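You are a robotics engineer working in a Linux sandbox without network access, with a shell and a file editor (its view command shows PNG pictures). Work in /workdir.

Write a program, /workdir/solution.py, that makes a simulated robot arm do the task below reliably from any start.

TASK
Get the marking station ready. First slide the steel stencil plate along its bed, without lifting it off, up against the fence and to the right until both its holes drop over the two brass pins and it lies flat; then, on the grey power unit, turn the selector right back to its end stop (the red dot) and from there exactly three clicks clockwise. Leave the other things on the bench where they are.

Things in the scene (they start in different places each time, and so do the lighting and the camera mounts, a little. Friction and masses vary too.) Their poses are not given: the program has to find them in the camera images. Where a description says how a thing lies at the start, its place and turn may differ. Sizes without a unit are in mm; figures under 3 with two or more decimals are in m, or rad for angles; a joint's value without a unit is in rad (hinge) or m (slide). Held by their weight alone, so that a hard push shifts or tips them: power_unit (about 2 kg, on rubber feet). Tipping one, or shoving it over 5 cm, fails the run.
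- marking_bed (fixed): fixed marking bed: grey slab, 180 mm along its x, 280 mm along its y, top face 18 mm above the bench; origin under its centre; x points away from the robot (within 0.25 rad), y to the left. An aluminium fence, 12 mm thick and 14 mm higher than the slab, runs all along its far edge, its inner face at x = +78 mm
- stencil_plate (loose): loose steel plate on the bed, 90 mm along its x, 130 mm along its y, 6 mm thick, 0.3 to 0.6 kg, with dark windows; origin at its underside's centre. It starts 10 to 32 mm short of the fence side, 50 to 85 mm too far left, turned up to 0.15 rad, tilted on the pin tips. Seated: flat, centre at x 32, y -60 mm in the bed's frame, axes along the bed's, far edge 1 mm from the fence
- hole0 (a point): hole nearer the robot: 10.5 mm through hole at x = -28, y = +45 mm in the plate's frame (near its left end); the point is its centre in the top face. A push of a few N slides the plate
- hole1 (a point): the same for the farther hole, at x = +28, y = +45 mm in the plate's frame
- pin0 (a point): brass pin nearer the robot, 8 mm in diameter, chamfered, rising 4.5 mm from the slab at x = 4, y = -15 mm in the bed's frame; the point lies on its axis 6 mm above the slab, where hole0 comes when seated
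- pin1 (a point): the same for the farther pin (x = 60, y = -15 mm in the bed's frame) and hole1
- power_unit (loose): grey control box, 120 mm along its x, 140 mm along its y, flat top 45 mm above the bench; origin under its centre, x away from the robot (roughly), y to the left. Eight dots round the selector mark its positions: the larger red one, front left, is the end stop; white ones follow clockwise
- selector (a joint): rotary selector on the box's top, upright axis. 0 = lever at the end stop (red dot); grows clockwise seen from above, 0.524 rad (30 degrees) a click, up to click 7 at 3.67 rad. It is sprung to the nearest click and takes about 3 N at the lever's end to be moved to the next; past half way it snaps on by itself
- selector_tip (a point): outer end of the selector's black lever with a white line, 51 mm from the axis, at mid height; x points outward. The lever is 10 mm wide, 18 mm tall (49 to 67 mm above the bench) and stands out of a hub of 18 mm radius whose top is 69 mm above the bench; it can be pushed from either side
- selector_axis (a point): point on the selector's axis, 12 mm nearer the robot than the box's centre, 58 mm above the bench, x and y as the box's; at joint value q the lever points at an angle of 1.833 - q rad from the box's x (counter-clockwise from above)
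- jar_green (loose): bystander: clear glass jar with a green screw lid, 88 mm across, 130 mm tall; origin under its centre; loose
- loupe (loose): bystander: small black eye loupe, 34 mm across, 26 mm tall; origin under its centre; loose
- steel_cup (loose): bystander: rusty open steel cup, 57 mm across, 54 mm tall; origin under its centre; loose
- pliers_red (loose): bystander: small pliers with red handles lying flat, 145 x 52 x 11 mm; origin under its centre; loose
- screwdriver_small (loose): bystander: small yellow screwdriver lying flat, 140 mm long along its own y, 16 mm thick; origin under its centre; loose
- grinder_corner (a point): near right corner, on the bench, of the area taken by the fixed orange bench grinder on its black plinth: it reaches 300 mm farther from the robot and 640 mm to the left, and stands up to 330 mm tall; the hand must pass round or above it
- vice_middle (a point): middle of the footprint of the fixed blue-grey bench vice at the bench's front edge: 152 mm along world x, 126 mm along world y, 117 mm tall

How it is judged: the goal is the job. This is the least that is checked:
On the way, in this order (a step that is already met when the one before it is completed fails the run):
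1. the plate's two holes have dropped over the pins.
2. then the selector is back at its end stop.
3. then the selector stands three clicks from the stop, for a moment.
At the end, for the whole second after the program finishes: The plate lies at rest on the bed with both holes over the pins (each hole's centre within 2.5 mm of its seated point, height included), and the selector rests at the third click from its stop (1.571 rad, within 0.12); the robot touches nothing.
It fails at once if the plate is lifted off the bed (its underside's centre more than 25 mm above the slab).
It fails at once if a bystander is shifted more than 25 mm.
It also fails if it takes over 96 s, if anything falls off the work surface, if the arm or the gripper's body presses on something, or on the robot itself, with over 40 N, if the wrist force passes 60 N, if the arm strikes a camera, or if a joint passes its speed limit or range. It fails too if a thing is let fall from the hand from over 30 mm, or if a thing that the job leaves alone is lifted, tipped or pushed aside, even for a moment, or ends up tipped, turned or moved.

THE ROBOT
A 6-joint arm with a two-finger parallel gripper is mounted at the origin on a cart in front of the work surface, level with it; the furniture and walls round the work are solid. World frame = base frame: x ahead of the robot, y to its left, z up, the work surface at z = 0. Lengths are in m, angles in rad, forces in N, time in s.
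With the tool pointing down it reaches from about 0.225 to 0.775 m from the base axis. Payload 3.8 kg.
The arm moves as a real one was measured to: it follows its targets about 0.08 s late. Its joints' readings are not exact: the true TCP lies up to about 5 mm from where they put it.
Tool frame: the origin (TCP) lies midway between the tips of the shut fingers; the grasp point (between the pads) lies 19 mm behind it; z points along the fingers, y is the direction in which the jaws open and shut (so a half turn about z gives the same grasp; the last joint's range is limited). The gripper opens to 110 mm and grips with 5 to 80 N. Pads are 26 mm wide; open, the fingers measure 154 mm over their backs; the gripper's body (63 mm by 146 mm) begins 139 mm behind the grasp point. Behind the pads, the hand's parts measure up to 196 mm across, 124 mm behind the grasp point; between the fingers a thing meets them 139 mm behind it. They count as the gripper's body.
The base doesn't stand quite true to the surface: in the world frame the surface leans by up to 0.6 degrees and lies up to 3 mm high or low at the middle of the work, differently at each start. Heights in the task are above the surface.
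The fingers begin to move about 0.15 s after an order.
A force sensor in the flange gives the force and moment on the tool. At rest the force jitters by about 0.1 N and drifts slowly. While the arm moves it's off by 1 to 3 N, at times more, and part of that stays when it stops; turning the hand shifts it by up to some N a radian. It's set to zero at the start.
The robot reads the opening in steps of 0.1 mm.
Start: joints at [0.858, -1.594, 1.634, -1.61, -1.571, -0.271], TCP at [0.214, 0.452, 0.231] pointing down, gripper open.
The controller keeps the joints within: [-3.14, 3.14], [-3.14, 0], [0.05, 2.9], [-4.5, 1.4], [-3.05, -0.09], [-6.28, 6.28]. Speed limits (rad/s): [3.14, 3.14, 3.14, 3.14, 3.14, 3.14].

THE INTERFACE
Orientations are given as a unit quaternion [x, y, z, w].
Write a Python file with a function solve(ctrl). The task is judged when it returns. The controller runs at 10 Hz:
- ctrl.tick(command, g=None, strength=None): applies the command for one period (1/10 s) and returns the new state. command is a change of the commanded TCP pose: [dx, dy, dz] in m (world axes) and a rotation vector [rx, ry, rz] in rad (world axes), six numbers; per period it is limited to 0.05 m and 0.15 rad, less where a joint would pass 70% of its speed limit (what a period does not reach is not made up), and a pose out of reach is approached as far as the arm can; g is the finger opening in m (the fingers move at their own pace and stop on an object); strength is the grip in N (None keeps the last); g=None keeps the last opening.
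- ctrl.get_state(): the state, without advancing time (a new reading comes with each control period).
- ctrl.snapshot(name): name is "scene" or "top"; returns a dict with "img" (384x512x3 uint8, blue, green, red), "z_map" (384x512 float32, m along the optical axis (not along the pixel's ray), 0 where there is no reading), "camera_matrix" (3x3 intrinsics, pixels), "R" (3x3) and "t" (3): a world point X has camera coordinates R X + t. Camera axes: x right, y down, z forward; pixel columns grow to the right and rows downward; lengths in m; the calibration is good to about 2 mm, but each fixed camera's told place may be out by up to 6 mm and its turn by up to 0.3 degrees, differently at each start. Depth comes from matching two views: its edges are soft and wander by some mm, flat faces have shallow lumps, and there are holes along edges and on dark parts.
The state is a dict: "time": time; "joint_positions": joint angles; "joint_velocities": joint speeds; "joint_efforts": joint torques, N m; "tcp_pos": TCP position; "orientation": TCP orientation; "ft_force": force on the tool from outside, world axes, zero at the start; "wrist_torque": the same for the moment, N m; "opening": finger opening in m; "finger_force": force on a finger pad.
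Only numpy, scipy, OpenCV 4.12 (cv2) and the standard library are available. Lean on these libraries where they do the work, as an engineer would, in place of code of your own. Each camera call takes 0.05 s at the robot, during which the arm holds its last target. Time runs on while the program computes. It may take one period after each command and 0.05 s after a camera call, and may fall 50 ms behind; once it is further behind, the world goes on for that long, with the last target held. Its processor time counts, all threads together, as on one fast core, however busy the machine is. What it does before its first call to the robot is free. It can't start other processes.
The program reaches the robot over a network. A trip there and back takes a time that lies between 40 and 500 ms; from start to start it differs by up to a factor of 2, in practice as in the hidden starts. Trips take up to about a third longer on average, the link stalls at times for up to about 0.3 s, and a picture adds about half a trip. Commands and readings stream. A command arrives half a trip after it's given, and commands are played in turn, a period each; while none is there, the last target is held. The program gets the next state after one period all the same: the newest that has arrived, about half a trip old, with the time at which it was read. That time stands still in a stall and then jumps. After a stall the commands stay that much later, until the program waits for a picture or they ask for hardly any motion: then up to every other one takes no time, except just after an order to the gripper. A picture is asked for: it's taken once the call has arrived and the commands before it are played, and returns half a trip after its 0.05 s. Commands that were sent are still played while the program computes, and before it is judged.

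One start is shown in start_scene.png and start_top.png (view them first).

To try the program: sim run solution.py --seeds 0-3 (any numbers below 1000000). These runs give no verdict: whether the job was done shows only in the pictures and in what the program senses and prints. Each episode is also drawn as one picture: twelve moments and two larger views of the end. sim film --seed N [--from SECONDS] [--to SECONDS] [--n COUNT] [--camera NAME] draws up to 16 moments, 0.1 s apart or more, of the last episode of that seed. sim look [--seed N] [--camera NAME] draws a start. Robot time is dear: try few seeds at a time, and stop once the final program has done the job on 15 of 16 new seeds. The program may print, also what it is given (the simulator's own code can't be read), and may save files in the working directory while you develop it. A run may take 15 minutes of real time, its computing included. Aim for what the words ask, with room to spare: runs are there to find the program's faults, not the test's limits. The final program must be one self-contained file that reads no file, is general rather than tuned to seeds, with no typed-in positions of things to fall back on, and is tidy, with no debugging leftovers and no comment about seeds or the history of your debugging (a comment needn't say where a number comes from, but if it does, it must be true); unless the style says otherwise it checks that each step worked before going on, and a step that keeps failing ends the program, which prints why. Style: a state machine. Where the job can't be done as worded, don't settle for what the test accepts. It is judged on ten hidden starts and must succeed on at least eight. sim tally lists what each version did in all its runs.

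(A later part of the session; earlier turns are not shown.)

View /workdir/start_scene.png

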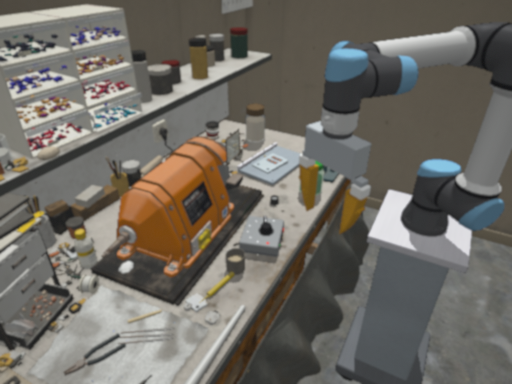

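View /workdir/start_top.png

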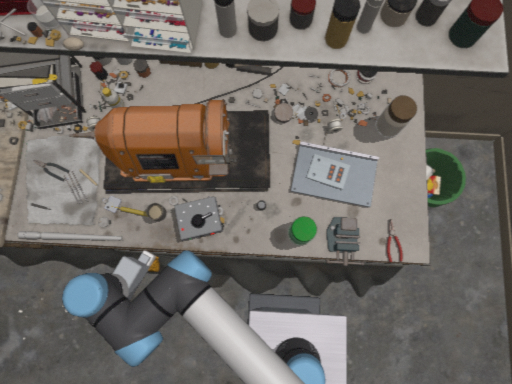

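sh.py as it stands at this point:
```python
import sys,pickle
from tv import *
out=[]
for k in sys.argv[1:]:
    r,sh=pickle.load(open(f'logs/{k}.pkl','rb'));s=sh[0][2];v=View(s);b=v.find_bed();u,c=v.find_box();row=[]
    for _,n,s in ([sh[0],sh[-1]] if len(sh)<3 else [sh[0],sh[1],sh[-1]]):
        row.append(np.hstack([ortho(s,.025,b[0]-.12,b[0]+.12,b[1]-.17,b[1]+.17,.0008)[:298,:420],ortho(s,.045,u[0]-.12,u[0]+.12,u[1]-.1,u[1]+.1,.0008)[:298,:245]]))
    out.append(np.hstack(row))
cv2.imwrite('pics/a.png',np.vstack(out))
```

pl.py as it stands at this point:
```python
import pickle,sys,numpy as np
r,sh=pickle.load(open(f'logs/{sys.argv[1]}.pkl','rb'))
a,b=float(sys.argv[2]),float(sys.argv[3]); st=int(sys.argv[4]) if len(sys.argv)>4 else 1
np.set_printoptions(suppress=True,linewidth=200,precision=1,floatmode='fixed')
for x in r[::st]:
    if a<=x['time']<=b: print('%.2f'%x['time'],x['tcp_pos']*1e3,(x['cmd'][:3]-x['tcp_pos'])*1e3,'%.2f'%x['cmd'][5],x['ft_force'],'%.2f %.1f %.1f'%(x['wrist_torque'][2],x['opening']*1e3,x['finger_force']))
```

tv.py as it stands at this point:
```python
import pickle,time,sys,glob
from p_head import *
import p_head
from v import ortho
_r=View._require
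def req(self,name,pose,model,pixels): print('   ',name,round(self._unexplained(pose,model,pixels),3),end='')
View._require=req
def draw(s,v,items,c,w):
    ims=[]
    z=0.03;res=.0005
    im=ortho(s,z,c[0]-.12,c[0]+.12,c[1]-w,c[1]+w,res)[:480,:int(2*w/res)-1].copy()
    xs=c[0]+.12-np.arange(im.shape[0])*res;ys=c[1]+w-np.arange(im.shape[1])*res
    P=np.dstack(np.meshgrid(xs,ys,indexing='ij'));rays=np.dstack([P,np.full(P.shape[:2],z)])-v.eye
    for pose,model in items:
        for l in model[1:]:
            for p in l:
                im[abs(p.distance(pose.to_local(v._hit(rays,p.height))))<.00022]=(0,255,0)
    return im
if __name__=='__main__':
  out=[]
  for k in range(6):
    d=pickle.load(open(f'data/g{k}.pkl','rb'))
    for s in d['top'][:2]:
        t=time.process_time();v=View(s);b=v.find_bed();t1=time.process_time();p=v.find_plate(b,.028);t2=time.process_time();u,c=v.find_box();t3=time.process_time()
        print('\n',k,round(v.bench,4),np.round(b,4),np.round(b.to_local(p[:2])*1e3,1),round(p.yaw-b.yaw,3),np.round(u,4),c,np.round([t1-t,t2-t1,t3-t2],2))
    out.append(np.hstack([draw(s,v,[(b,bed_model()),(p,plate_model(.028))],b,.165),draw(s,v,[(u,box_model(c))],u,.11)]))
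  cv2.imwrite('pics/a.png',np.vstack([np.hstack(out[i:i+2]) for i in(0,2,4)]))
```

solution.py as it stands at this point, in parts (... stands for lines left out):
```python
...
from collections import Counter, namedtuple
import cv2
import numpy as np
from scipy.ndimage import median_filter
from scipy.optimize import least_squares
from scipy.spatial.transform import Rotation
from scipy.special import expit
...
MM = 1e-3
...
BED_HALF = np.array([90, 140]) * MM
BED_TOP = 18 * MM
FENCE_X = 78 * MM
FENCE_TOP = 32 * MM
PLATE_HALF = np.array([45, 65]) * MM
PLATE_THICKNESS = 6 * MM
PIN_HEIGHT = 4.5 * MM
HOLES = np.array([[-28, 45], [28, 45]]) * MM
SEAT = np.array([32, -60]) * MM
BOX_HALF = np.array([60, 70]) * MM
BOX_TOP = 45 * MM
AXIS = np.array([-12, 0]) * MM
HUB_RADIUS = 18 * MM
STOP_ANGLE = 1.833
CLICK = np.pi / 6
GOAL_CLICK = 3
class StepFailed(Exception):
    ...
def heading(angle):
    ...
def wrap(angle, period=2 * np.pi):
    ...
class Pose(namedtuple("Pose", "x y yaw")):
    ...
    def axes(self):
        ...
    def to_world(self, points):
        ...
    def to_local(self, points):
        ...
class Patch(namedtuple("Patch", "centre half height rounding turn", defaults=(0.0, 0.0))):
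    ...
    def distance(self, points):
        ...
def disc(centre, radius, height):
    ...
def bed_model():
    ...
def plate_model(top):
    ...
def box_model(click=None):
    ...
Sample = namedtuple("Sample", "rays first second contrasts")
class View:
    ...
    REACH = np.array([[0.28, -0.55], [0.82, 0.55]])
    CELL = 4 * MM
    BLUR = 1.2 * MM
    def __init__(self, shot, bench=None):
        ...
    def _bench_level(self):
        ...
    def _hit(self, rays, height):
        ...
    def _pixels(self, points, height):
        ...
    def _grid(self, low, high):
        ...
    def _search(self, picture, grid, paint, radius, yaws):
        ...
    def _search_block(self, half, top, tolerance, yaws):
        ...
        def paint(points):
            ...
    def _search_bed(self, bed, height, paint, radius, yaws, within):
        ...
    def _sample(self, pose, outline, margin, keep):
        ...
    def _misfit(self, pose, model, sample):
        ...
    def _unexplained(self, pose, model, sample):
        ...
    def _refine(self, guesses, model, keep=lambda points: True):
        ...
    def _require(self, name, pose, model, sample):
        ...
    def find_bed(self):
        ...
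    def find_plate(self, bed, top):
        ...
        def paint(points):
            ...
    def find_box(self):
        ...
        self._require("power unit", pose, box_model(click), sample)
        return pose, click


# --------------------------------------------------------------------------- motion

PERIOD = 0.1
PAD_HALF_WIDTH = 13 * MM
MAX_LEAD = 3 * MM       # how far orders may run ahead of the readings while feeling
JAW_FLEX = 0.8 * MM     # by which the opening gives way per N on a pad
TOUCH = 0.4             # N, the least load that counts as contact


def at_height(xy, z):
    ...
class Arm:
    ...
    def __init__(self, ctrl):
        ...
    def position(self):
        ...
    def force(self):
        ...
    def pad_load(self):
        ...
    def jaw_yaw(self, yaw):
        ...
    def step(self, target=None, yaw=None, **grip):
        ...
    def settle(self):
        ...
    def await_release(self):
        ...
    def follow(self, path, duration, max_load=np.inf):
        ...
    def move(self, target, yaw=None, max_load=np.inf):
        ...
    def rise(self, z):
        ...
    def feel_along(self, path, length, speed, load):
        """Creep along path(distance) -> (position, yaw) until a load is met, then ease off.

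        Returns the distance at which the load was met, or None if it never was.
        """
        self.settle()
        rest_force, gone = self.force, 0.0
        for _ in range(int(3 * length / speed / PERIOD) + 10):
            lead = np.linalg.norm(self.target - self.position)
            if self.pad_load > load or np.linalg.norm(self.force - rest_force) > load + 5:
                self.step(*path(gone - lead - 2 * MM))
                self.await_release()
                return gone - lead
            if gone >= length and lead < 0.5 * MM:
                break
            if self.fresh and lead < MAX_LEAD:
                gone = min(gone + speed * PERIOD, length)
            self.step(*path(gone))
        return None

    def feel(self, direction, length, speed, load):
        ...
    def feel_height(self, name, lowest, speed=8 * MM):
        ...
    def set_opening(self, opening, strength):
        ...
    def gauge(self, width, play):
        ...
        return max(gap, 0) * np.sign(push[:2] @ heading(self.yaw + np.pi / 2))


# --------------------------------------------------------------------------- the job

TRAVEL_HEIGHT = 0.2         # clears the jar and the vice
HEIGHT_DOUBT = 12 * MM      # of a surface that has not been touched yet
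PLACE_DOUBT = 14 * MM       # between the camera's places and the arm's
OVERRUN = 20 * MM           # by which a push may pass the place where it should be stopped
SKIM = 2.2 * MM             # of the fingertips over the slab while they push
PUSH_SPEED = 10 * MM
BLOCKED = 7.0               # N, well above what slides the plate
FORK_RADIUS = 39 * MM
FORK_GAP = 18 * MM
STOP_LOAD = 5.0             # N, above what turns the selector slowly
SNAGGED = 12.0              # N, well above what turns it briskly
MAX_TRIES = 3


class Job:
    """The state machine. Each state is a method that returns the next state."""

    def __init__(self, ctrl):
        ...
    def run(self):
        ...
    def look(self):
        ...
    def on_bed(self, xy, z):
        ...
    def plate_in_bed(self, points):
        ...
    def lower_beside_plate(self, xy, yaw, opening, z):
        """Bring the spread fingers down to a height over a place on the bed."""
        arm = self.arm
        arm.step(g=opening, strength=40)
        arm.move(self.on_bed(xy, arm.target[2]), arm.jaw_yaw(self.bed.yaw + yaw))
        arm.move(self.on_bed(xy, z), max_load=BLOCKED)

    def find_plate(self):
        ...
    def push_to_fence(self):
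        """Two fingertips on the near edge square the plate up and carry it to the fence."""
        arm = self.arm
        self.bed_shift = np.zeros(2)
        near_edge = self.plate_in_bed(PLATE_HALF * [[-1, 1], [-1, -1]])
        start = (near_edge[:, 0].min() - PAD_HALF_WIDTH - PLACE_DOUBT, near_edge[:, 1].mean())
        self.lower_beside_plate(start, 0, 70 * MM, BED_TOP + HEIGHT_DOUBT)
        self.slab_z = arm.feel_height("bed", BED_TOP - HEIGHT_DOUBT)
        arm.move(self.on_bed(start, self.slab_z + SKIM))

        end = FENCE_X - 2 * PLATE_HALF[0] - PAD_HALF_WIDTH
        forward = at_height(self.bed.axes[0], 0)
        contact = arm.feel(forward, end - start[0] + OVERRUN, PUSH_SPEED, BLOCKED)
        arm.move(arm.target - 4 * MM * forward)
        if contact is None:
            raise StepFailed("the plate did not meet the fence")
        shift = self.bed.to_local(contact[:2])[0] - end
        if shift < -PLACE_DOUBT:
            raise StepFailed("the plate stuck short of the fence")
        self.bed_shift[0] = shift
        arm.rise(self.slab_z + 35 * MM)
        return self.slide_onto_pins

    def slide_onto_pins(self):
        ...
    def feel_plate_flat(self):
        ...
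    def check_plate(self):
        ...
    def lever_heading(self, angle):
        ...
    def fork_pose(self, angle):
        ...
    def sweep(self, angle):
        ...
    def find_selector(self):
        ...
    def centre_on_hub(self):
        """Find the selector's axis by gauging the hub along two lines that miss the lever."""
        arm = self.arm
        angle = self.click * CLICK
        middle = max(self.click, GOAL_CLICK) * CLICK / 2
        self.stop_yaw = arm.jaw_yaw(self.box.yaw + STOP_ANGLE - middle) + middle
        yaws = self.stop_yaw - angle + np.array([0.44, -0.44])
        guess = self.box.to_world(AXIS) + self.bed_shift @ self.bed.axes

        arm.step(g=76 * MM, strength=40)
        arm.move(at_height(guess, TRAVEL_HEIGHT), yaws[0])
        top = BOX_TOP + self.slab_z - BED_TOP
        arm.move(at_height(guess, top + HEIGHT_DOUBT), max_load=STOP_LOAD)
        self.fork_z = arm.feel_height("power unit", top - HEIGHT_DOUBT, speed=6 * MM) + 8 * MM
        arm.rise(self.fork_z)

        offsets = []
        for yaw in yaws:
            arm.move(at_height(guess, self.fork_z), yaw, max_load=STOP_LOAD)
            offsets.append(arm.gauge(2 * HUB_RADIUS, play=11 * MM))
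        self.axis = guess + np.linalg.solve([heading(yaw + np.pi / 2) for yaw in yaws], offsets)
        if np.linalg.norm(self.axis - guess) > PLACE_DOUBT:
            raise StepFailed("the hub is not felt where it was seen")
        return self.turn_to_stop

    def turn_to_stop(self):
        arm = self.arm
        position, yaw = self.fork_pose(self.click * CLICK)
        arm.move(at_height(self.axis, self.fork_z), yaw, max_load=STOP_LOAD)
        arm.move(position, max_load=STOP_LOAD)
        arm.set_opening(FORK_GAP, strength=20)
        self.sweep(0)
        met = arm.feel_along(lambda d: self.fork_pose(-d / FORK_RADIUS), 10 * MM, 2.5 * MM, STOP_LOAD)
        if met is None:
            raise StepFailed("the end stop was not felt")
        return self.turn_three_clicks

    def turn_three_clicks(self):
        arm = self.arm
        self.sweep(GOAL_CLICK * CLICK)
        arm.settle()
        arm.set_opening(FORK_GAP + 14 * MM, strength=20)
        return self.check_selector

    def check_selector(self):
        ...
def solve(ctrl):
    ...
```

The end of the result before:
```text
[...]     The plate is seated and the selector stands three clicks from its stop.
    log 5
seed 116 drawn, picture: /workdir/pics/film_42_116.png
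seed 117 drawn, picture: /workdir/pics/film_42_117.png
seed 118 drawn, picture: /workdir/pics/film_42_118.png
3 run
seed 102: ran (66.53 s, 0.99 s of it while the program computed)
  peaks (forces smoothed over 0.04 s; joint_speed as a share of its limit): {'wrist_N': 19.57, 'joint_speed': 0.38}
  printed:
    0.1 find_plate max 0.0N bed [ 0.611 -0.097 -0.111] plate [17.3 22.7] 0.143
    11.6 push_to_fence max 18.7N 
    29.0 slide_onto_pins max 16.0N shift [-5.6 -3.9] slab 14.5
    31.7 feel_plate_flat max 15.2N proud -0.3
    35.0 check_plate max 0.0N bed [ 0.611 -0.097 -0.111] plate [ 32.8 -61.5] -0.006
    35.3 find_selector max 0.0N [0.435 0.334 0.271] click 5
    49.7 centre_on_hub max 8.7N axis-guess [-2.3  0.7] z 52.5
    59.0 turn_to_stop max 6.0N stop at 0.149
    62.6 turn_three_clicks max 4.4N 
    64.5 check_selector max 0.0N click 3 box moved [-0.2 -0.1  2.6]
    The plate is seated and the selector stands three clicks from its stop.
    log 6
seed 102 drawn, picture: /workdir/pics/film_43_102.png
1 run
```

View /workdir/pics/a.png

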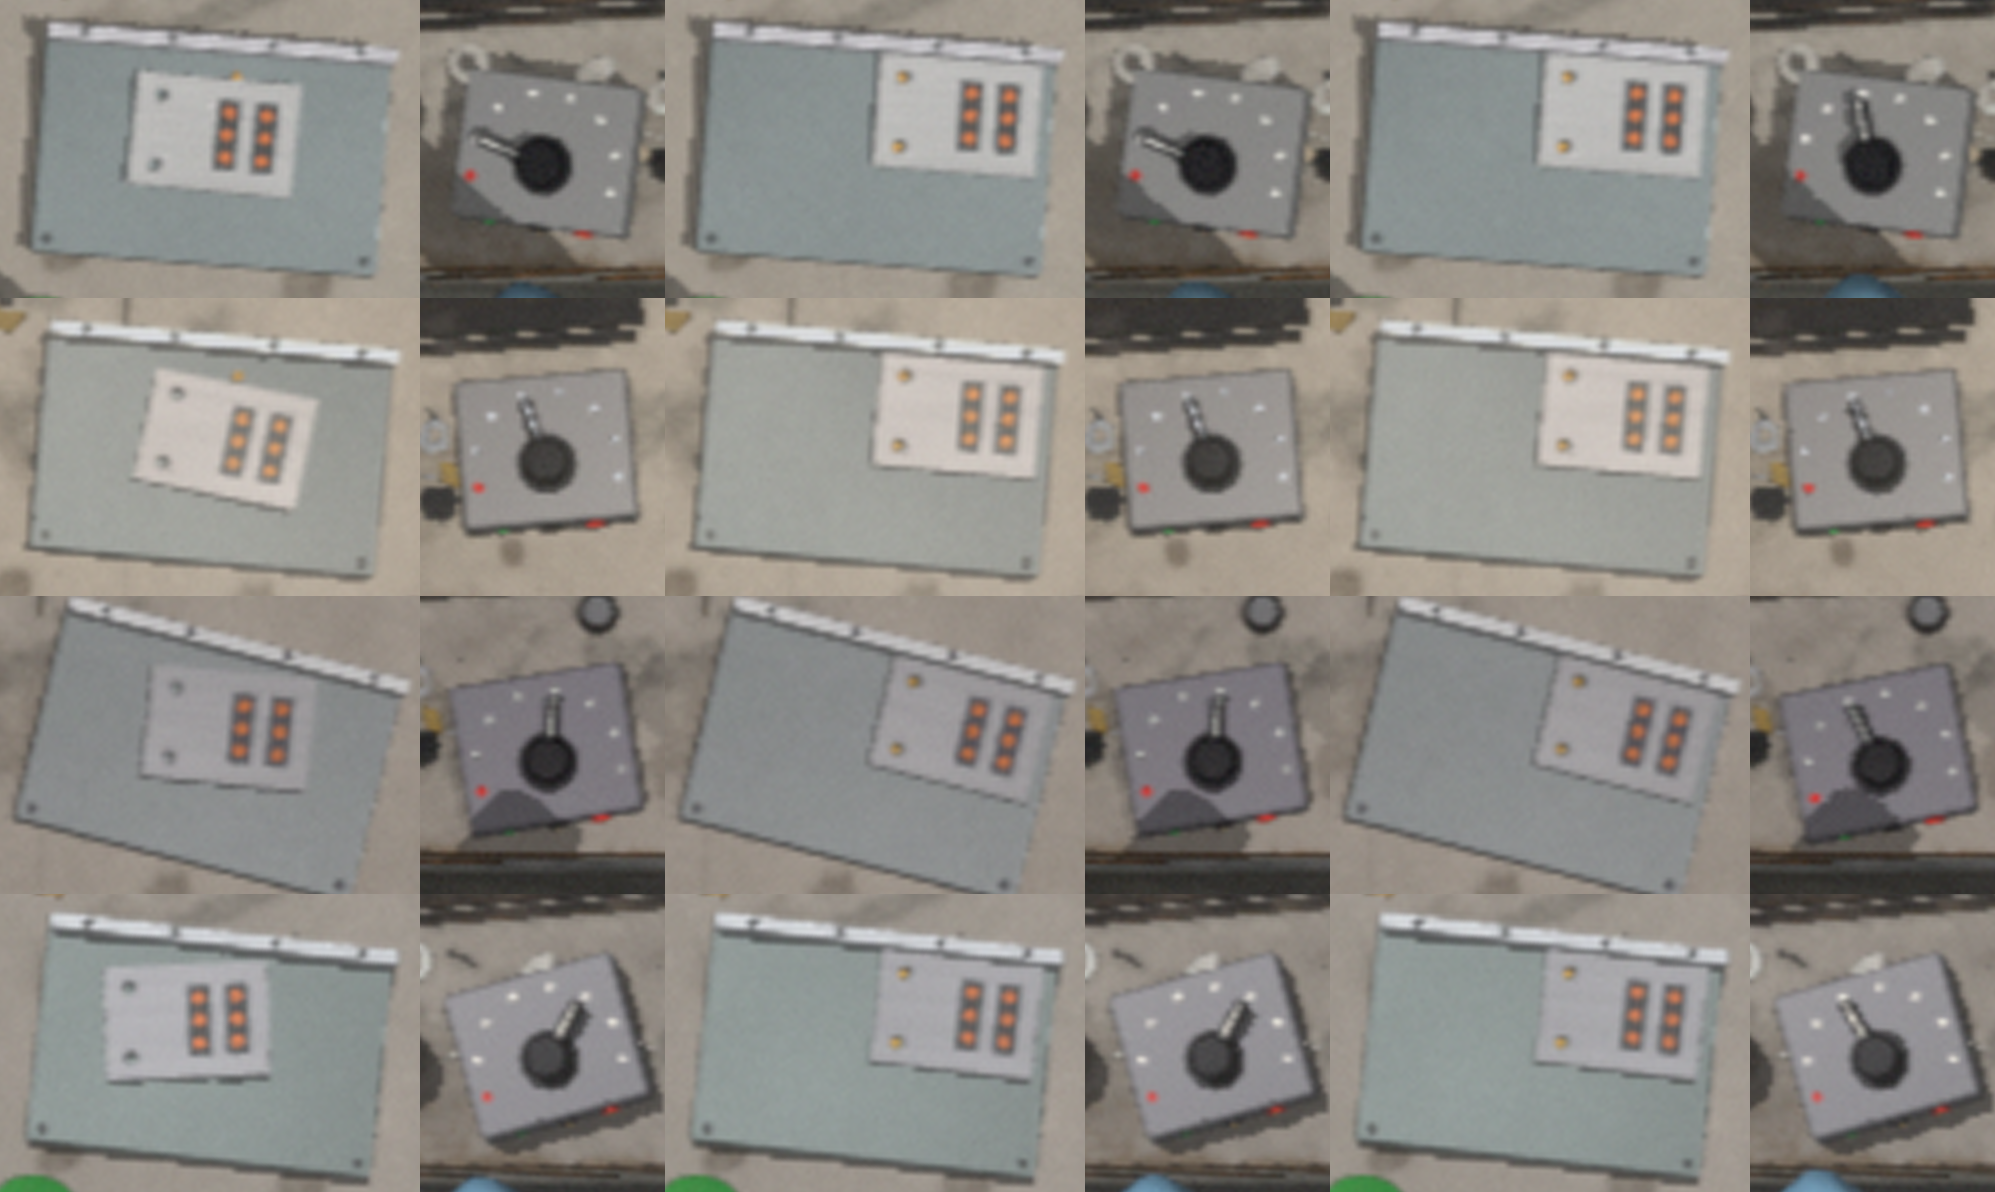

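```bash
cd /workdir; python3 - <<'E'
s=open('p_arm.py').read()
def rep(a,b):
    global s
    assert a in s,a
    s=s.replace(a,b)
rep("STOP_LOAD = 5.0             # N, above what turns the selector slowly\nSNAGGED = 12.0              # N, well above what turns it briskly",
    "STOP_LOAD = 2.5             # N, light enough not to turn the box on its feet\nSNAGGED = 10.0              # N, well above what turns the selector")
s=s.replace("max_load=STOP_LOAD","max_load=BLOCKED")
rep('''        rest_force, gone = self.force, 0.0
''','''        rest_force, gone, waited = self.force, 0.0, 0
''')
rep('''            if gone >= length and lead < 0.5 * MM:
                break
''','''            waited += gone >= length
            if waited > 6:
                break
''')
rep("PAD_HALF_WIDTH = 13 * MM","TIP_HALF_WIDTH = 10.5 * MM")
s=s.replace("PAD_HALF_WIDTH","TIP_HALF_WIDTH")
rep("PLACE_DOUBT = 14","PLACE_DOUBT = 16")
rep("play=11","play=10")
rep('''    def turn_to_stop(self):
''','''    def turn_to_stop(self):
        """Straddle the lever, carry it round to the red dot and lean it on the stop."""
''')
rep('''    def turn_three_clicks(self):
''','''    def turn_three_clicks(self):
        """Carry the lever to the third click, where its spring centres it between the fingers."""
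''')
rep('''        arm.settle()
        arm.set_opening(FORK_GAP + 14''','''        arm.settle()
        if arm.pad_load > STOP_LOAD:
            raise StepFailed("the lever did not snap into its click")
        arm.set_opening(FORK_GAP + 14''')
open('p_arm.py','w').write(s)
E
cat p_head.py p_arm.py > solution.py; cat solution.py dbg.py log.py > t.py; sim run t.py --seeds 118;  sim run t.py --seeds 101
cat > inj.py <<'E'

_f=Arm.feel; _n=[0]
def _feel(self,d,length,speed,load):
    if load==BLOCKED:
        _n[0]+=1
        if _n[0]==1:
            s=self.target; _f(self,d,length-OVERRUN-.013,speed,load); return self.target+.009*np.asarray(d)
    return _f(self,d,length,speed,load)
Arm.feel=_feel
E
cat solution.py inj.py dbg.py log.py > t2.py; sim run t2.py --seeds 0; python3 sh.py 9 >/dev/null
```

View /workdir/pics/a.png

```text
seed 118: ran (64.28 s, 0.86 s of it while the program computed)
  peaks (forces smoothed over 0.04 s; joint_speed as a share of its limit): {'wrist_N': 21.0, 'joint_speed': 0.38}
  printed:
    0.1 find_plate max 0.0N bed [ 0.619 -0.208 -0.247] plate [18.6 -9.4] 0.149
    12.9 push_to_fence max 18.1N 
    26.4 slide_onto_pins max 11.2N shift [2.3 3.1] slab 15.8
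    29.1 feel_plate_flat max 11.1N proud -0.4
    32.7 check_plate max 0.0N bed [ 0.619 -0.208 -0.247] plate [ 31.9 -62.1] 0.000
    33.2 find_selector max 0.0N [0.413 0.178 0.159] click 4
    47.7 centre_on_hub max 15.2N axis-guess [ 0.1 -2.2] z 51.8
    56.5 turn_to_stop max 5.2N stop at 0.164
    60.2 turn_three_clicks max 5.0N 
    62.2 check_selector max 0.0N click 3 box moved [-0.3 -0.1  2.4]
    The plate is seated and the selector stands three clicks from its stop.
    log 7
seed 118 drawn, picture: /workdir/pics/film_44_118.png
1 run
seed 101: ran (64.16 s, 1.42 s of it while the program computed)
  peaks (forces smoothed over 0.04 s; joint_speed as a share of its limit): {'wrist_N': 22.2, 'joint_speed': 0.38}
  printed:
    0.1 find_plate max 0.0N bed [ 0.609 -0.12   0.241] plate [ 2.3 12.8] 0.149
    13.7 push_to_fence max 20.6N 
    28.7 slide_onto_pins max 17.5N shift [-1.5  3.1] slab 17.2
    31.3 feel_plate_flat max 7.9N proud 0.6
    34.6 check_plate max 0.0N bed [ 0.609 -0.12   0.241] plate [ 31.9 -62.5] -0.002
    34.9 find_selector max 0.0N [ 0.468  0.276 -0.142] click 2
    49.7 centre_on_hub max 10.0N axis-guess [-0.2  0.7] z 49.8
    56.3 turn_to_stop max 4.5N stop at 0.138
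    59.9 turn_three_clicks max 4.6N 
    61.9 check_selector max 0.0N click 3 box moved [-0.1 -0.1  0.5]
    The plate is seated and the selector stands three clicks from its stop.
    log 8
seed 101 drawn, picture: /workdir/pics/film_45_101.png
1 run
seed 0: stopped at 6.52 s: the program stopped with an error, or used up its computing time (6.52 s, 0.21 s of it while the program computed)
  peaks (forces smoothed over 0.04 s; joint_speed as a share of its limit): {'wrist_N': 12.4, 'joint_speed': 0.37}
  printed:
    Traceback (most recent call last):
      File "/workdir/t2.py", line 703, in solve
        try: _solve(l)
             ~~~~~~^^^
      File "/workdir/t2.py", line 662, in solve
        Job(ctrl).run()
        ~~~~~~~~~~~~~^^
      File "/workdir/t2.py", line 475, in run
        state = state()
      File "/workdir/t2.py", line 677, in g
        try: return f(self)
                    ~^^^^^^
      File "/workdir/t2.py", line 530, in push_to_fence
        contact = arm.feel(forward, end - start[0] + OVERRUN, PUSH_SPEED, BLOCKED)
      File "/workdir/t2.py", line 667, in _feel
        _n[0]+=1
    TypeError: can only concatenate str (not "int") to str
    0.1 find_plate max 0.0N bed [ 0.61  -0.237  0.095] plate [ 2.7 -8.1] 0.147
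    6.5 push_to_fence max 10.8N 
    log 9
seed 0 drawn, picture: /workdir/pics/film_46_0.png
1 run
```

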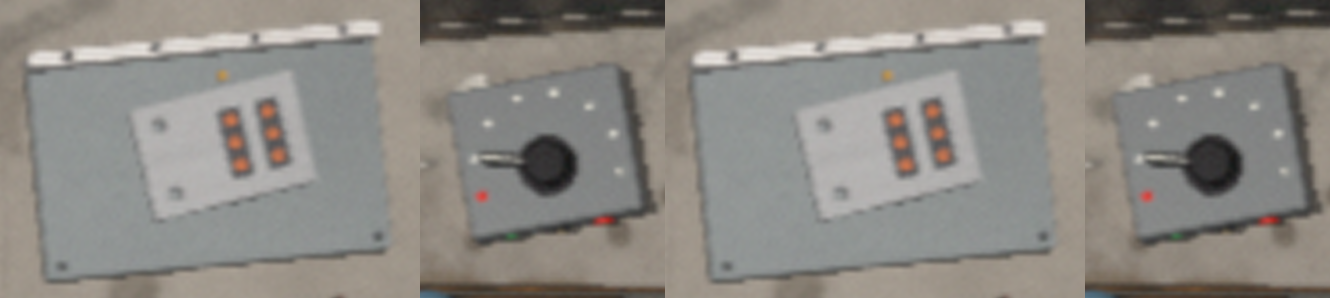

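```bash
cd /workdir; sed -i 's/_n\b/_cnt/g' inj.py; cat solution.py inj.py dbg.py log.py > t2.py; sim run t2.py --seeds 0; python3 sh.py 10 >/dev/null; python3 pl.py 7 35 57 | awk '$NF>0.1' | head -50
```

View /workdir/pics/a.png

```text
seed 0: ran (70.4 s, 0.21 s of it while the program computed)
  peaks (forces smoothed over 0.04 s; joint_speed as a share of its limit): {'wrist_N': 14.42, 'joint_speed': 0.4}
  printed:
    0.1 find_plate max 0.0N bed [ 0.61  -0.237  0.095] plate [ 2.7 -8.1] 0.147
    12.2 push_to_fence max 10.8N 
    26.8 slide_onto_pins max 11.5N shift [-4.  0.] slab 18.5
    slide_onto_pins failed: the pins did not catch the plate
    30.4 find_plate max 0.0N bed [ 0.61  -0.237  0.095] plate [ 23.5 -85. ] -0.010
    41.2 push_to_fence max 13.3N 
    47.6 slide_onto_pins max 9.1N shift [-0.3  0. ] slab 18.0
    slide_onto_pins failed: the plate stuck short of the pins
    51.7 find_plate max 0.0N bed [ 0.61  -0.237  0.095] plate [ 32.1 -81.9] -0.002
    61.4 push_to_fence max 11.3N 
    68.0 slide_onto_pins max 9.9N shift [-0.7  0. ] slab 17.9
    slide_onto_pins failed: the plate stuck short of the pins
    Giving up: slide_onto_pins failed 3 times.
    log 10
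seed 0 drawn, picture: /workdir/pics/film_47_0.png
1 run
38.23 [404.5 178.5  43.8] [-0.1 -0.0 -1.6] -0.79 [-0.3 -1.4  4.1] 0.02 76.0 1.8
38.33 [404.6 178.5  43.4] [-0.2 -0.1  2.4] -0.79 [-2.3 -1.7  9.2] 0.04 76.0 4.6
38.42 [404.8 178.5  43.0] [-0.3 -0.1  2.7] -0.79 [-4.3 -1.5 15.0] 0.06 76.0 7.6
42.33 [404.5 178.4  51.8] [-0.0  0.1 -0.0] -0.79 [ 0.3 -1.7 -0.1] 0.00 36.2 0.4
42.33 [404.5 178.4  51.8] [-0.0  0.1 -0.0] -0.79 [ 0.3 -1.7 -0.1] 0.00 36.2 0.4
42.33 [404.5 178.4  51.8] [-0.0  0.1 -0.0] -0.79 [ 0.3 -1.7 -0.1] 0.00 36.2 0.4
42.62 [404.6 178.1  51.8] [-0.1  0.4 -0.0] -0.79 [ 1.5 -3.7 -0.5] 0.01 33.9 3.9
42.72 [404.6 178.1  51.8] [-0.1  0.4 -0.0] -0.79 [ 1.6 -3.8 -0.3] -0.00 33.8 4.4
42.83 [404.6 178.0  51.8] [-0.2  0.4 -0.0] -0.79 [ 1.6 -4.1 -0.3] 0.01 33.7 5.0
42.93 [404.6 178.0  51.8] [-0.2  0.4 -0.0] -0.79 [ 1.6 -4.0 -0.0] 0.00 33.7 5.0
43.02 [404.6 178.0  51.8] [-0.2  0.4 -0.0] -0.79 [ 1.4 -3.7 -0.4] -0.00 33.7 5.0
47.12 [404.4 178.4  51.8] [0.0 0.0 0.0] -1.67 [ 0.2 -2.1  0.2] -0.05 39.4 0.2
47.23 [404.4 178.4  51.8] [0.1 0.1 0.0] -1.67 [-0.2 -3.3  0.2] -0.05 38.6 0.6
47.33 [404.3 178.3  51.7] [0.1 0.2 0.1] -1.67 [-1.0 -3.9  0.4] -0.04 37.8 1.1
47.42 [404.3 178.1  51.7] [0.2 0.3 0.1] -1.67 [-1.4 -4.9  0.8] -0.04 37.1 1.7
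47.53 [404.2 177.9  51.6] [0.3 0.5 0.2] -1.67 [-3.0 -5.9  1.5] -0.02 36.2 2.7
47.62 [404.1 177.8  51.6] [0.4 0.7 0.2] -1.67 [-4.3 -7.7  2.2] -0.03 35.4 3.7
50.12 [443.5 177.5  51.7] [-0.5  5.6  0.0] -0.95 [-0.3 -2.9 -0.0] -0.02 18.0 1.1
50.23 [443.4 179.2  51.7] [-0.9  6.4  0.1] -0.89 [-1.1 -6.0  0.4] -0.02 18.0 2.0
50.33 [443.1 181.6  51.7] [-1.4  6.7  0.0] -0.82 [ 0.1 -5.1  0.4] -0.02 18.0 1.9
50.42 [442.8 184.0  51.8] [-2.1  7.1  0.0] -0.74 [ 0.1 -3.7  0.7] -0.02 18.0 1.3
50.50 [442.3 186.0  51.8] [-2.9  7.8 -0.0] -0.66 [ 1.0 -1.6  0.2] 0.00 18.0 0.6
50.60 [441.5 188.8  51.8] [-3.7  7.9 -0.0] -0.58 [ 1.0 -1.5 -0.3] 0.00 18.0 0.4
50.92 [437.2 197.6  51.8] [-5.7  7.0 -0.0] -0.32 [ 1.0 -3.5 -0.8] -0.02 18.0 1.4
51.02 [435.4 199.9  51.9] [-6.6  6.9 -0.1] -0.23 [ 2.0 -4.0  0.3] 0.00 18.0 2.0
51.12 [433.2 202.7  51.9] [-7.2  6.2 -0.1] -0.14 [ 1.9 -2.6 -0.1] 0.01 18.0 1.2
51.23 [430.4 205.5  51.9] [-7.5  5.2 -0.1] -0.05 [ 2.2 -0.8 -0.0] 0.01 18.0 0.8
51.33 [427.7 207.8  51.9] [-7.8  4.4 -0.1] 0.04 [ 2.0 -0.1  0.3] 0.00 18.0 0.4
51.52 [421.7 211.2  51.8] [-8.2  3.0 -0.1] 0.21 [ 3.4 -2.2 -0.8] -0.00 18.0 1.6
51.62 [418.9 212.4  52.0] [-8.5  2.4 -0.2] 0.29 [ 3.0 -1.7 -0.8] -0.00 18.0 1.7
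51.73 [415.6 213.7  51.9] [-8.3  1.5 -0.2] 0.37 [ 2.4 -0.5 -0.5] -0.03 18.0 1.3
51.83 [412.3 214.5  51.9] [-7.9  0.7 -0.1] 0.45 [ 2.4  0.1 -0.3] -0.02 18.0 0.8
52.12 [403.3 215.2  51.8] [-6.6 -0.8 -0.0] 0.65 [ 0.1 -0.2 -0.3] -0.01 18.0 0.4
52.22 [401.1 215.0  52.0] [-6.5 -1.0 -0.2] 0.70 [ 5.4 -0.5 -0.8] -0.07 18.0 2.6
52.30 [399.1 214.8  52.0] [-6.2 -1.3 -0.2] 0.75 [ 3.0  0.4 -0.8] -0.06 18.0 1.6
52.42 [396.1 214.3  51.9] [-4.7 -1.3 -0.2] 0.79 [ 1.9  1.2 -0.7] -0.03 18.0 1.1
52.52 [394.0 213.8  51.9] [-3.8 -1.3 -0.1] 0.82 [ 0.5  1.8 -0.7] -0.02 18.0 0.8
52.60 [392.7 213.5  51.9] [-3.4 -1.3 -0.1] 0.84 [0.6 1.6 0.0] -0.01 18.0 0.6
52.73 [390.8 212.8  51.8] [-2.0 -0.9 -0.1] 0.86 [-0.1  0.6  0.1] -0.03 18.0 0.3
55.33 [384.4 209.6  51.8] [-0.6 -0.4 -0.0] 1.00 [ 0.2  0.1 -0.3] -0.02 18.0 0.3
55.42 [384.2 209.5  51.8] [-0.7 -0.4 -0.1] 1.01 [ 0.6  0.8 -0.2] -0.06 18.0 0.5
55.52 [384.1 209.4  51.9] [-0.7 -0.4 -0.1] 1.02 [ 0.6  1.2 -0.4] -0.06 18.0 0.7
55.57 [384.0 209.4  51.9] [-0.8 -0.5 -0.1] 1.02 [ 0.8  0.6 -0.8] -0.05 18.0 0.8
55.73 [383.7 209.2  51.9] [-0.8 -0.4 -0.1] 1.03 [ 1.2  1.3 -0.4] -0.05 18.0 1.1
55.82 [383.6 209.1  51.9] [-0.8 -0.5 -0.1] 1.04 [ 0.8  0.9 -0.3] -0.04 18.0 0.8
55.92 [383.3 208.9  51.9] [-0.8 -0.5 -0.1] 1.04 [ 1.0  1.4 -0.0] -0.07 18.0 0.8
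56.02 [383.2 208.8  51.9] [-0.9 -0.5 -0.1] 1.05 [ 1.5  1.4 -0.3] -0.05 18.0 1.2
56.12 [383.1 208.7  51.9] [-0.9 -0.5 -0.2] 1.06 [ 2.4  1.9 -0.4] -0.07 18.0 1.6
56.22 [383.0 208.6  52.0] [ 1.7  1.2 -0.2] 0.98 [ 3.2  2.3 -0.9] -0.09 18.0 2.2
56.33 [382.9 208.5  52.0] [ 1.9  1.4 -0.3] 0.98 [ 3.6  2.4 -1.1] -0.11 18.0 2.3
```

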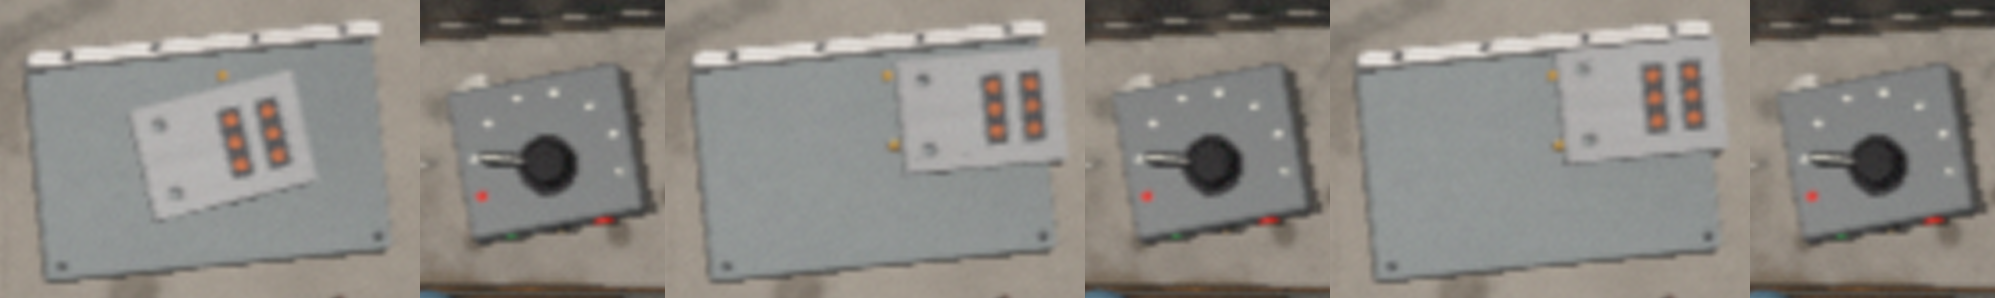

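```bash
cd /workdir; export OPENBLAS_NUM_THREADS=1; python3 - <<'E'
from tv import *
View._require=lambda *a:None
for k in range(0,9):
    r,sh=pickle.load(open(f'logs/{k}.pkl','rb'));v=View(sh[0][2]);b=v.find_bed();p=b.to_local(v.find_plate(b,.0285)[:2])
    R=[x for x in r if abs(x['opening']-.045)<.001 and x['time']<30 and x['tcp_pos'][2]<.03]
    y=np.array([b.to_local(x['tcp_pos'][:2])[1] for x in R]);L=np.array([2*x['finger_force'] for x in R])
    m=y<y.max()-.003; i=np.argmax(m&(L>.4)); j=np.argmax(m&(L>7))
    print(k,'travel-pred %.1f'%((y[i]-y[j]-(p[1]+.06))*1e3),'edge shift %.1f'%((y[i]-p[1]-.0755)*1e3),'loads',L[i-1:i+5].round(1),np.percentile(L[i:j],[10,50,90]).round(1))
E
```

```text
0 travel-pred 3.3 edge shift 8.2 loads [0.  0.7 1.4 1.4 1.4 1.4] [0.9 1.  1.6]
1 travel-pred 6.1 edge shift -1.1 loads [0.  0.7 0.8 0.8 0.8 0.8] [0.7 0.7 0.8]
2 travel-pred 2.5 edge shift 3.8 loads [0.  1.  1.1 1.1 1.1 1.2] [0.8 1.1 1.4]
3 travel-pred 4.4 edge shift 4.0 loads [0.  1.  1.1 1.1 1.1 1.1] [0.7 0.8 1.3]
4 travel-pred 5.7 edge shift 5.4 loads [0.  0.4 1.7 1.7 1.7 1.7] [1.1 1.2 2. ]
5 travel-pred 4.2 edge shift 7.6 loads [0.  0.8 0.9 0.9 0.9 0.9] [0.5 0.5 0.9]
6 travel-pred -2.5 edge shift -4.0 loads [0.4 1.1 1.1 1.1 1.1 1.2] [1.  1.1 1.2]
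7 travel-pred 4.1 edge shift 7.2 loads [0.  0.7 0.8 0.8 0.8 0.9] [0.5 0.5 0.9]
8 travel-pred 2.9 edge shift 6.0 loads [0.  1.1 1.2 1.2 1.2 1.2] [0.8 0.9 1.4]
```

```bash
cd /workdir; python3 - <<'E'
s=open('p_arm.py').read()
def rep(a,b):
    global s
    assert a in s,a
    s=s.replace(a,b)
rep("OVERRUN = 20 * MM           # by which a push may pass the place where it should be stopped","OVERRUN = 13 * MM           # past the seat; a plate that missed must stay on the pin tips")
rep("end - start[0] + OVERRUN,","end - start[0] + PLACE_DOUBT + 4 * MM,")
rep("contact = arm.feel(forward, end - start[0] + PLACE_DOUBT + 4 * MM, PUSH_SPEED, BLOCKED)","contact = arm.feel(forward, end - start[0] + PLACE_DOUBT, PUSH_SPEED, BLOCKED)")
open('p_arm.py','w').write(s)
E
sed -i 's/length-OVERRUN/length-PLACE_DOUBT/' inj.py
cat p_head.py p_arm.py > solution.py; cat solution.py inj.py dbg.py log.py > t2.py; sim run t2.py --seeds 0; python3 sh.py 11 >/dev/null; cat solution.py | sed -n '255,420p'; awk 'length>105' solution.py
```

View /workdir/pics/a.png

```text
seed 0: ran (81.56 s, 0.91 s of it while the program computed)
  peaks (forces smoothed over 0.04 s; joint_speed as a share of its limit): {'wrist_N': 17.96, 'joint_speed': 0.4}
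  printed:
    0.1 find_plate max 0.0N bed [ 0.61  -0.237  0.095] plate [ 2.7 -8.1] 0.147
    12.2 push_to_fence max 10.8N 
    25.8 slide_onto_pins max 11.5N shift [-4.  0.] slab 18.5
    slide_onto_pins failed: the pins did not catch the plate
    29.6 find_plate max 0.0N bed [ 0.61  -0.237  0.095] plate [ 24.1 -78.8] -0.023
    40.8 push_to_fence max 17.7N 
    49.2 slide_onto_pins max 11.0N shift [-1.1  6.1] slab 17.8
    52.2 feel_plate_flat max 11.2N proud 0.6
    55.9 check_plate max 0.0N bed [ 0.61  -0.237  0.095] plate [ 32.3 -58.5] -0.001
    56.3 find_selector max 0.0N [0.445 0.277 0.179] click 1
    68.1 centre_on_hub max 6.1N axis-guess [-4.7 -4. ] z 56.4
    73.8 turn_to_stop max 4.8N stop at 0.133
    77.4 turn_three_clicks max 4.7N 
    79.3 check_selector max 0.0N click 3 box moved [-0.  -0.1  0.2]
    The plate is seated and the selector stands three clicks from its stop.
    log 11
seed 0 drawn, picture: /workdir/pics/film_48_0.png
1 run
            guesses, model, lambda points: slab.distance(rough.to_local(points)) > -22 * MM)
        self._require("bed", pose, model, sample)
        return pose

    def find_plate(self, bed, top):
        """The plate's pose if its top face is at the given height."""
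        model = plate_model(top)

        def paint(points):
            return -1.0 * np.any([window.distance(points) < 0 for window in model[3]], 0)

        rough = self._search_bed(bed, top, paint, PLATE_HALF[1], np.arange(-0.6, 0.61, 0.06),
                                 Patch((-6 * MM, 0), BED_HALF - (10 * MM, 4 * MM), top))
        pose, sample = self._refine(
            [rough], model, lambda points: bed.to_local(points)[..., 0] < FENCE_X - 4 * MM)
        self._require("plate", pose, model, sample)
        return pose

    def find_box(self):
        """The power unit's pose and the click at which its selector stands."""
        rough = self._search_block(BOX_HALF, BOX_TOP + 5 * MM, 16 * MM, np.arange(-0.9, 0.91, 0.06))
        # Depth leaves the turn a little in doubt, and by a quarter turn as the box is nearly square.
        yaws = rough.yaw + np.array([0, -0.1, 0.1, -np.pi / 2, np.pi / 2])
        pose, sample = self._refine([rough._replace(yaw=yaw) for yaw in yaws if abs(yaw) < 1.0],
                                    box_model())
        click = min(range(8), key=lambda k: self._unexplained(pose, box_model(k), sample))
        pose, sample = self._refine([pose], box_model(click))
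        self._require("power unit", pose, box_model(click), sample)
        return pose, click


# --------------------------------------------------------------------------- motion

PERIOD = 0.1
TIP_HALF_WIDTH = 10.5 * MM
MAX_LEAD = 3 * MM       # how far orders may run ahead of the readings while feeling
JAW_FLEX = 0.8 * MM     # by which the opening gives way per N on a pad
TOUCH = 0.4             # N, the least load that counts as contact


def at_height(xy, z):
    return np.array([xy[0], xy[1], z])


class Arm:
    """Moves the hand, always pointing down. Its yaw is the heading of the pads' width."""

    def __init__(self, ctrl):
        self.ctrl = ctrl
        self.state = ctrl.get_state()
        self.fresh = True
        self.target = self.home = self.position
        x_axis = Rotation.from_quat(self.state["orientation"]).apply([1, 0, 0])
        self.yaw = self.home_yaw = np.arctan2(x_axis[1], x_axis[0])

    @property
    def position(self):
        return np.array(self.state["tcp_pos"])

    @property
    def force(self):
        return np.array(self.state["ft_force"])

    @property
    def pad_load(self):
        """Load on both pads together. Unlike the wrist's reading, it does not drift."""
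        return 2 * self.state["finger_force"]

    def jaw_yaw(self, yaw):
        """The yaw with the same line of the jaws that is nearest to the wrist's start."""
        return self.home_yaw + wrap(yaw - self.home_yaw, np.pi)

    def step(self, target=None, yaw=None, **grip):
        """One control period."""
        target = self.target if target is None else target
        yaw = self.yaw if yaw is None else yaw
        before = self.state["time"]
        self.state = self.ctrl.tick([*(target - self.target), 0, 0, yaw - self.yaw], **grip)
        self.fresh = self.state["time"] > before
        self.target, self.yaw = target, yaw

    def settle(self):
        """Wait until the readings show the arm at rest at its target."""
        for waited in range(15):
            self.step()
            resting = np.abs(self.state["joint_velocities"]).max() < 0.02
            arrived = np.linalg.norm(self.target - self.position) < 0.7 * MM
            if waited >= 1 and self.fresh and resting and arrived:
                return

    def await_release(self):
        """Wait until the readings show the pads free again."""
        for _ in range(8):
            if self.pad_load < TOUCH:
                return
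            self.step()

    def follow(self, path, duration, max_load=np.inf):
        """Run along path(s) -> (position, yaw), s from 0 to 1, starting and ending smoothly."""
        count = max(1, int(np.ceil(duration / PERIOD)))
        for s in np.arange(1, count + 1) / count:
            self.step(*path(s * s * (3 - 2 * s)))
            if self.pad_load > max_load:
                self.step(self.position)
                raise StepFailed("the fingers met something unexpected")

    def move(self, target, yaw=None, max_load=np.inf):
        """A straight move at up to 0.45 m/s, 1.5 m/s^2 and 1.3 rad/s."""
        start, start_yaw = self.target, self.yaw
        turn = 0.0 if yaw is None else yaw - start_yaw
        length = np.linalg.norm(target - start)
        duration = max(1.5 * length / 0.45, np.sqrt(6 * length / 1.5), 1.5 * abs(turn) / 1.3)
        self.follow(lambda s: (start + s * (target - start), start_yaw + s * turn), duration, max_load)

    def rise(self, z):
        if self.target[2] < z:
            self.move(at_height(self.target, z))

    def feel_along(self, path, length, speed, load):
        """Creep along path(distance) -> (position, yaw) until a load is met, then ease off.

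        Returns the distance at which the load was met, or None if it never was.
        """
        self.settle()
        rest_force, gone, waited = self.force, 0.0, 0
        for _ in range(int(3 * length / speed / PERIOD) + 10):
            lead = np.linalg.norm(self.target - self.position)
            if self.pad_load > load or np.linalg.norm(self.force - rest_force) > load + 5:
                self.step(*path(gone - lead - 2 * MM))
                self.await_release()
                return gone - lead
            waited += gone >= length
            if waited > 6:
                break
            if self.fresh and lead < MAX_LEAD:
                gone = min(gone + speed * PERIOD, length)
            self.step(*path(gone))
        return None

    def feel(self, direction, length, speed, load):
        """Creep in a straight line. Returns where the load was met, or None."""
        start, direction = self.target, np.asarray(direction) / np.linalg.norm(direction)
        met = self.feel_along(lambda d: (start + d * direction, self.yaw), length, speed, load)
        return None if met is None else start + met * direction

    def feel_height(self, name, lowest, speed=8 * MM):
        """The height, as the arm reads it, of the surface below the fingertips."""
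        contact = self.feel((0, 0, -1), self.target[2] - lowest, speed, TOUCH)
        if contact is None:
            raise StepFailed(f"the {name} was not felt under the fingers")
        return contact[2]

    def set_opening(self, opening, strength):
        self.step(g=opening, strength=strength)
        for _ in range(12):
            if abs(self.state["opening"] - opening) < 1 * MM:
                return
            self.step()
        raise StepFailed("the fingers are blocked")

    def gauge(self, width, play):
        """Close slowly on a thing until a pad touches it, and open again.

        Returns how far the thing's middle lies from the hand's, along the jaws' line.
        """
        opening = wide = width + 2 * play
```

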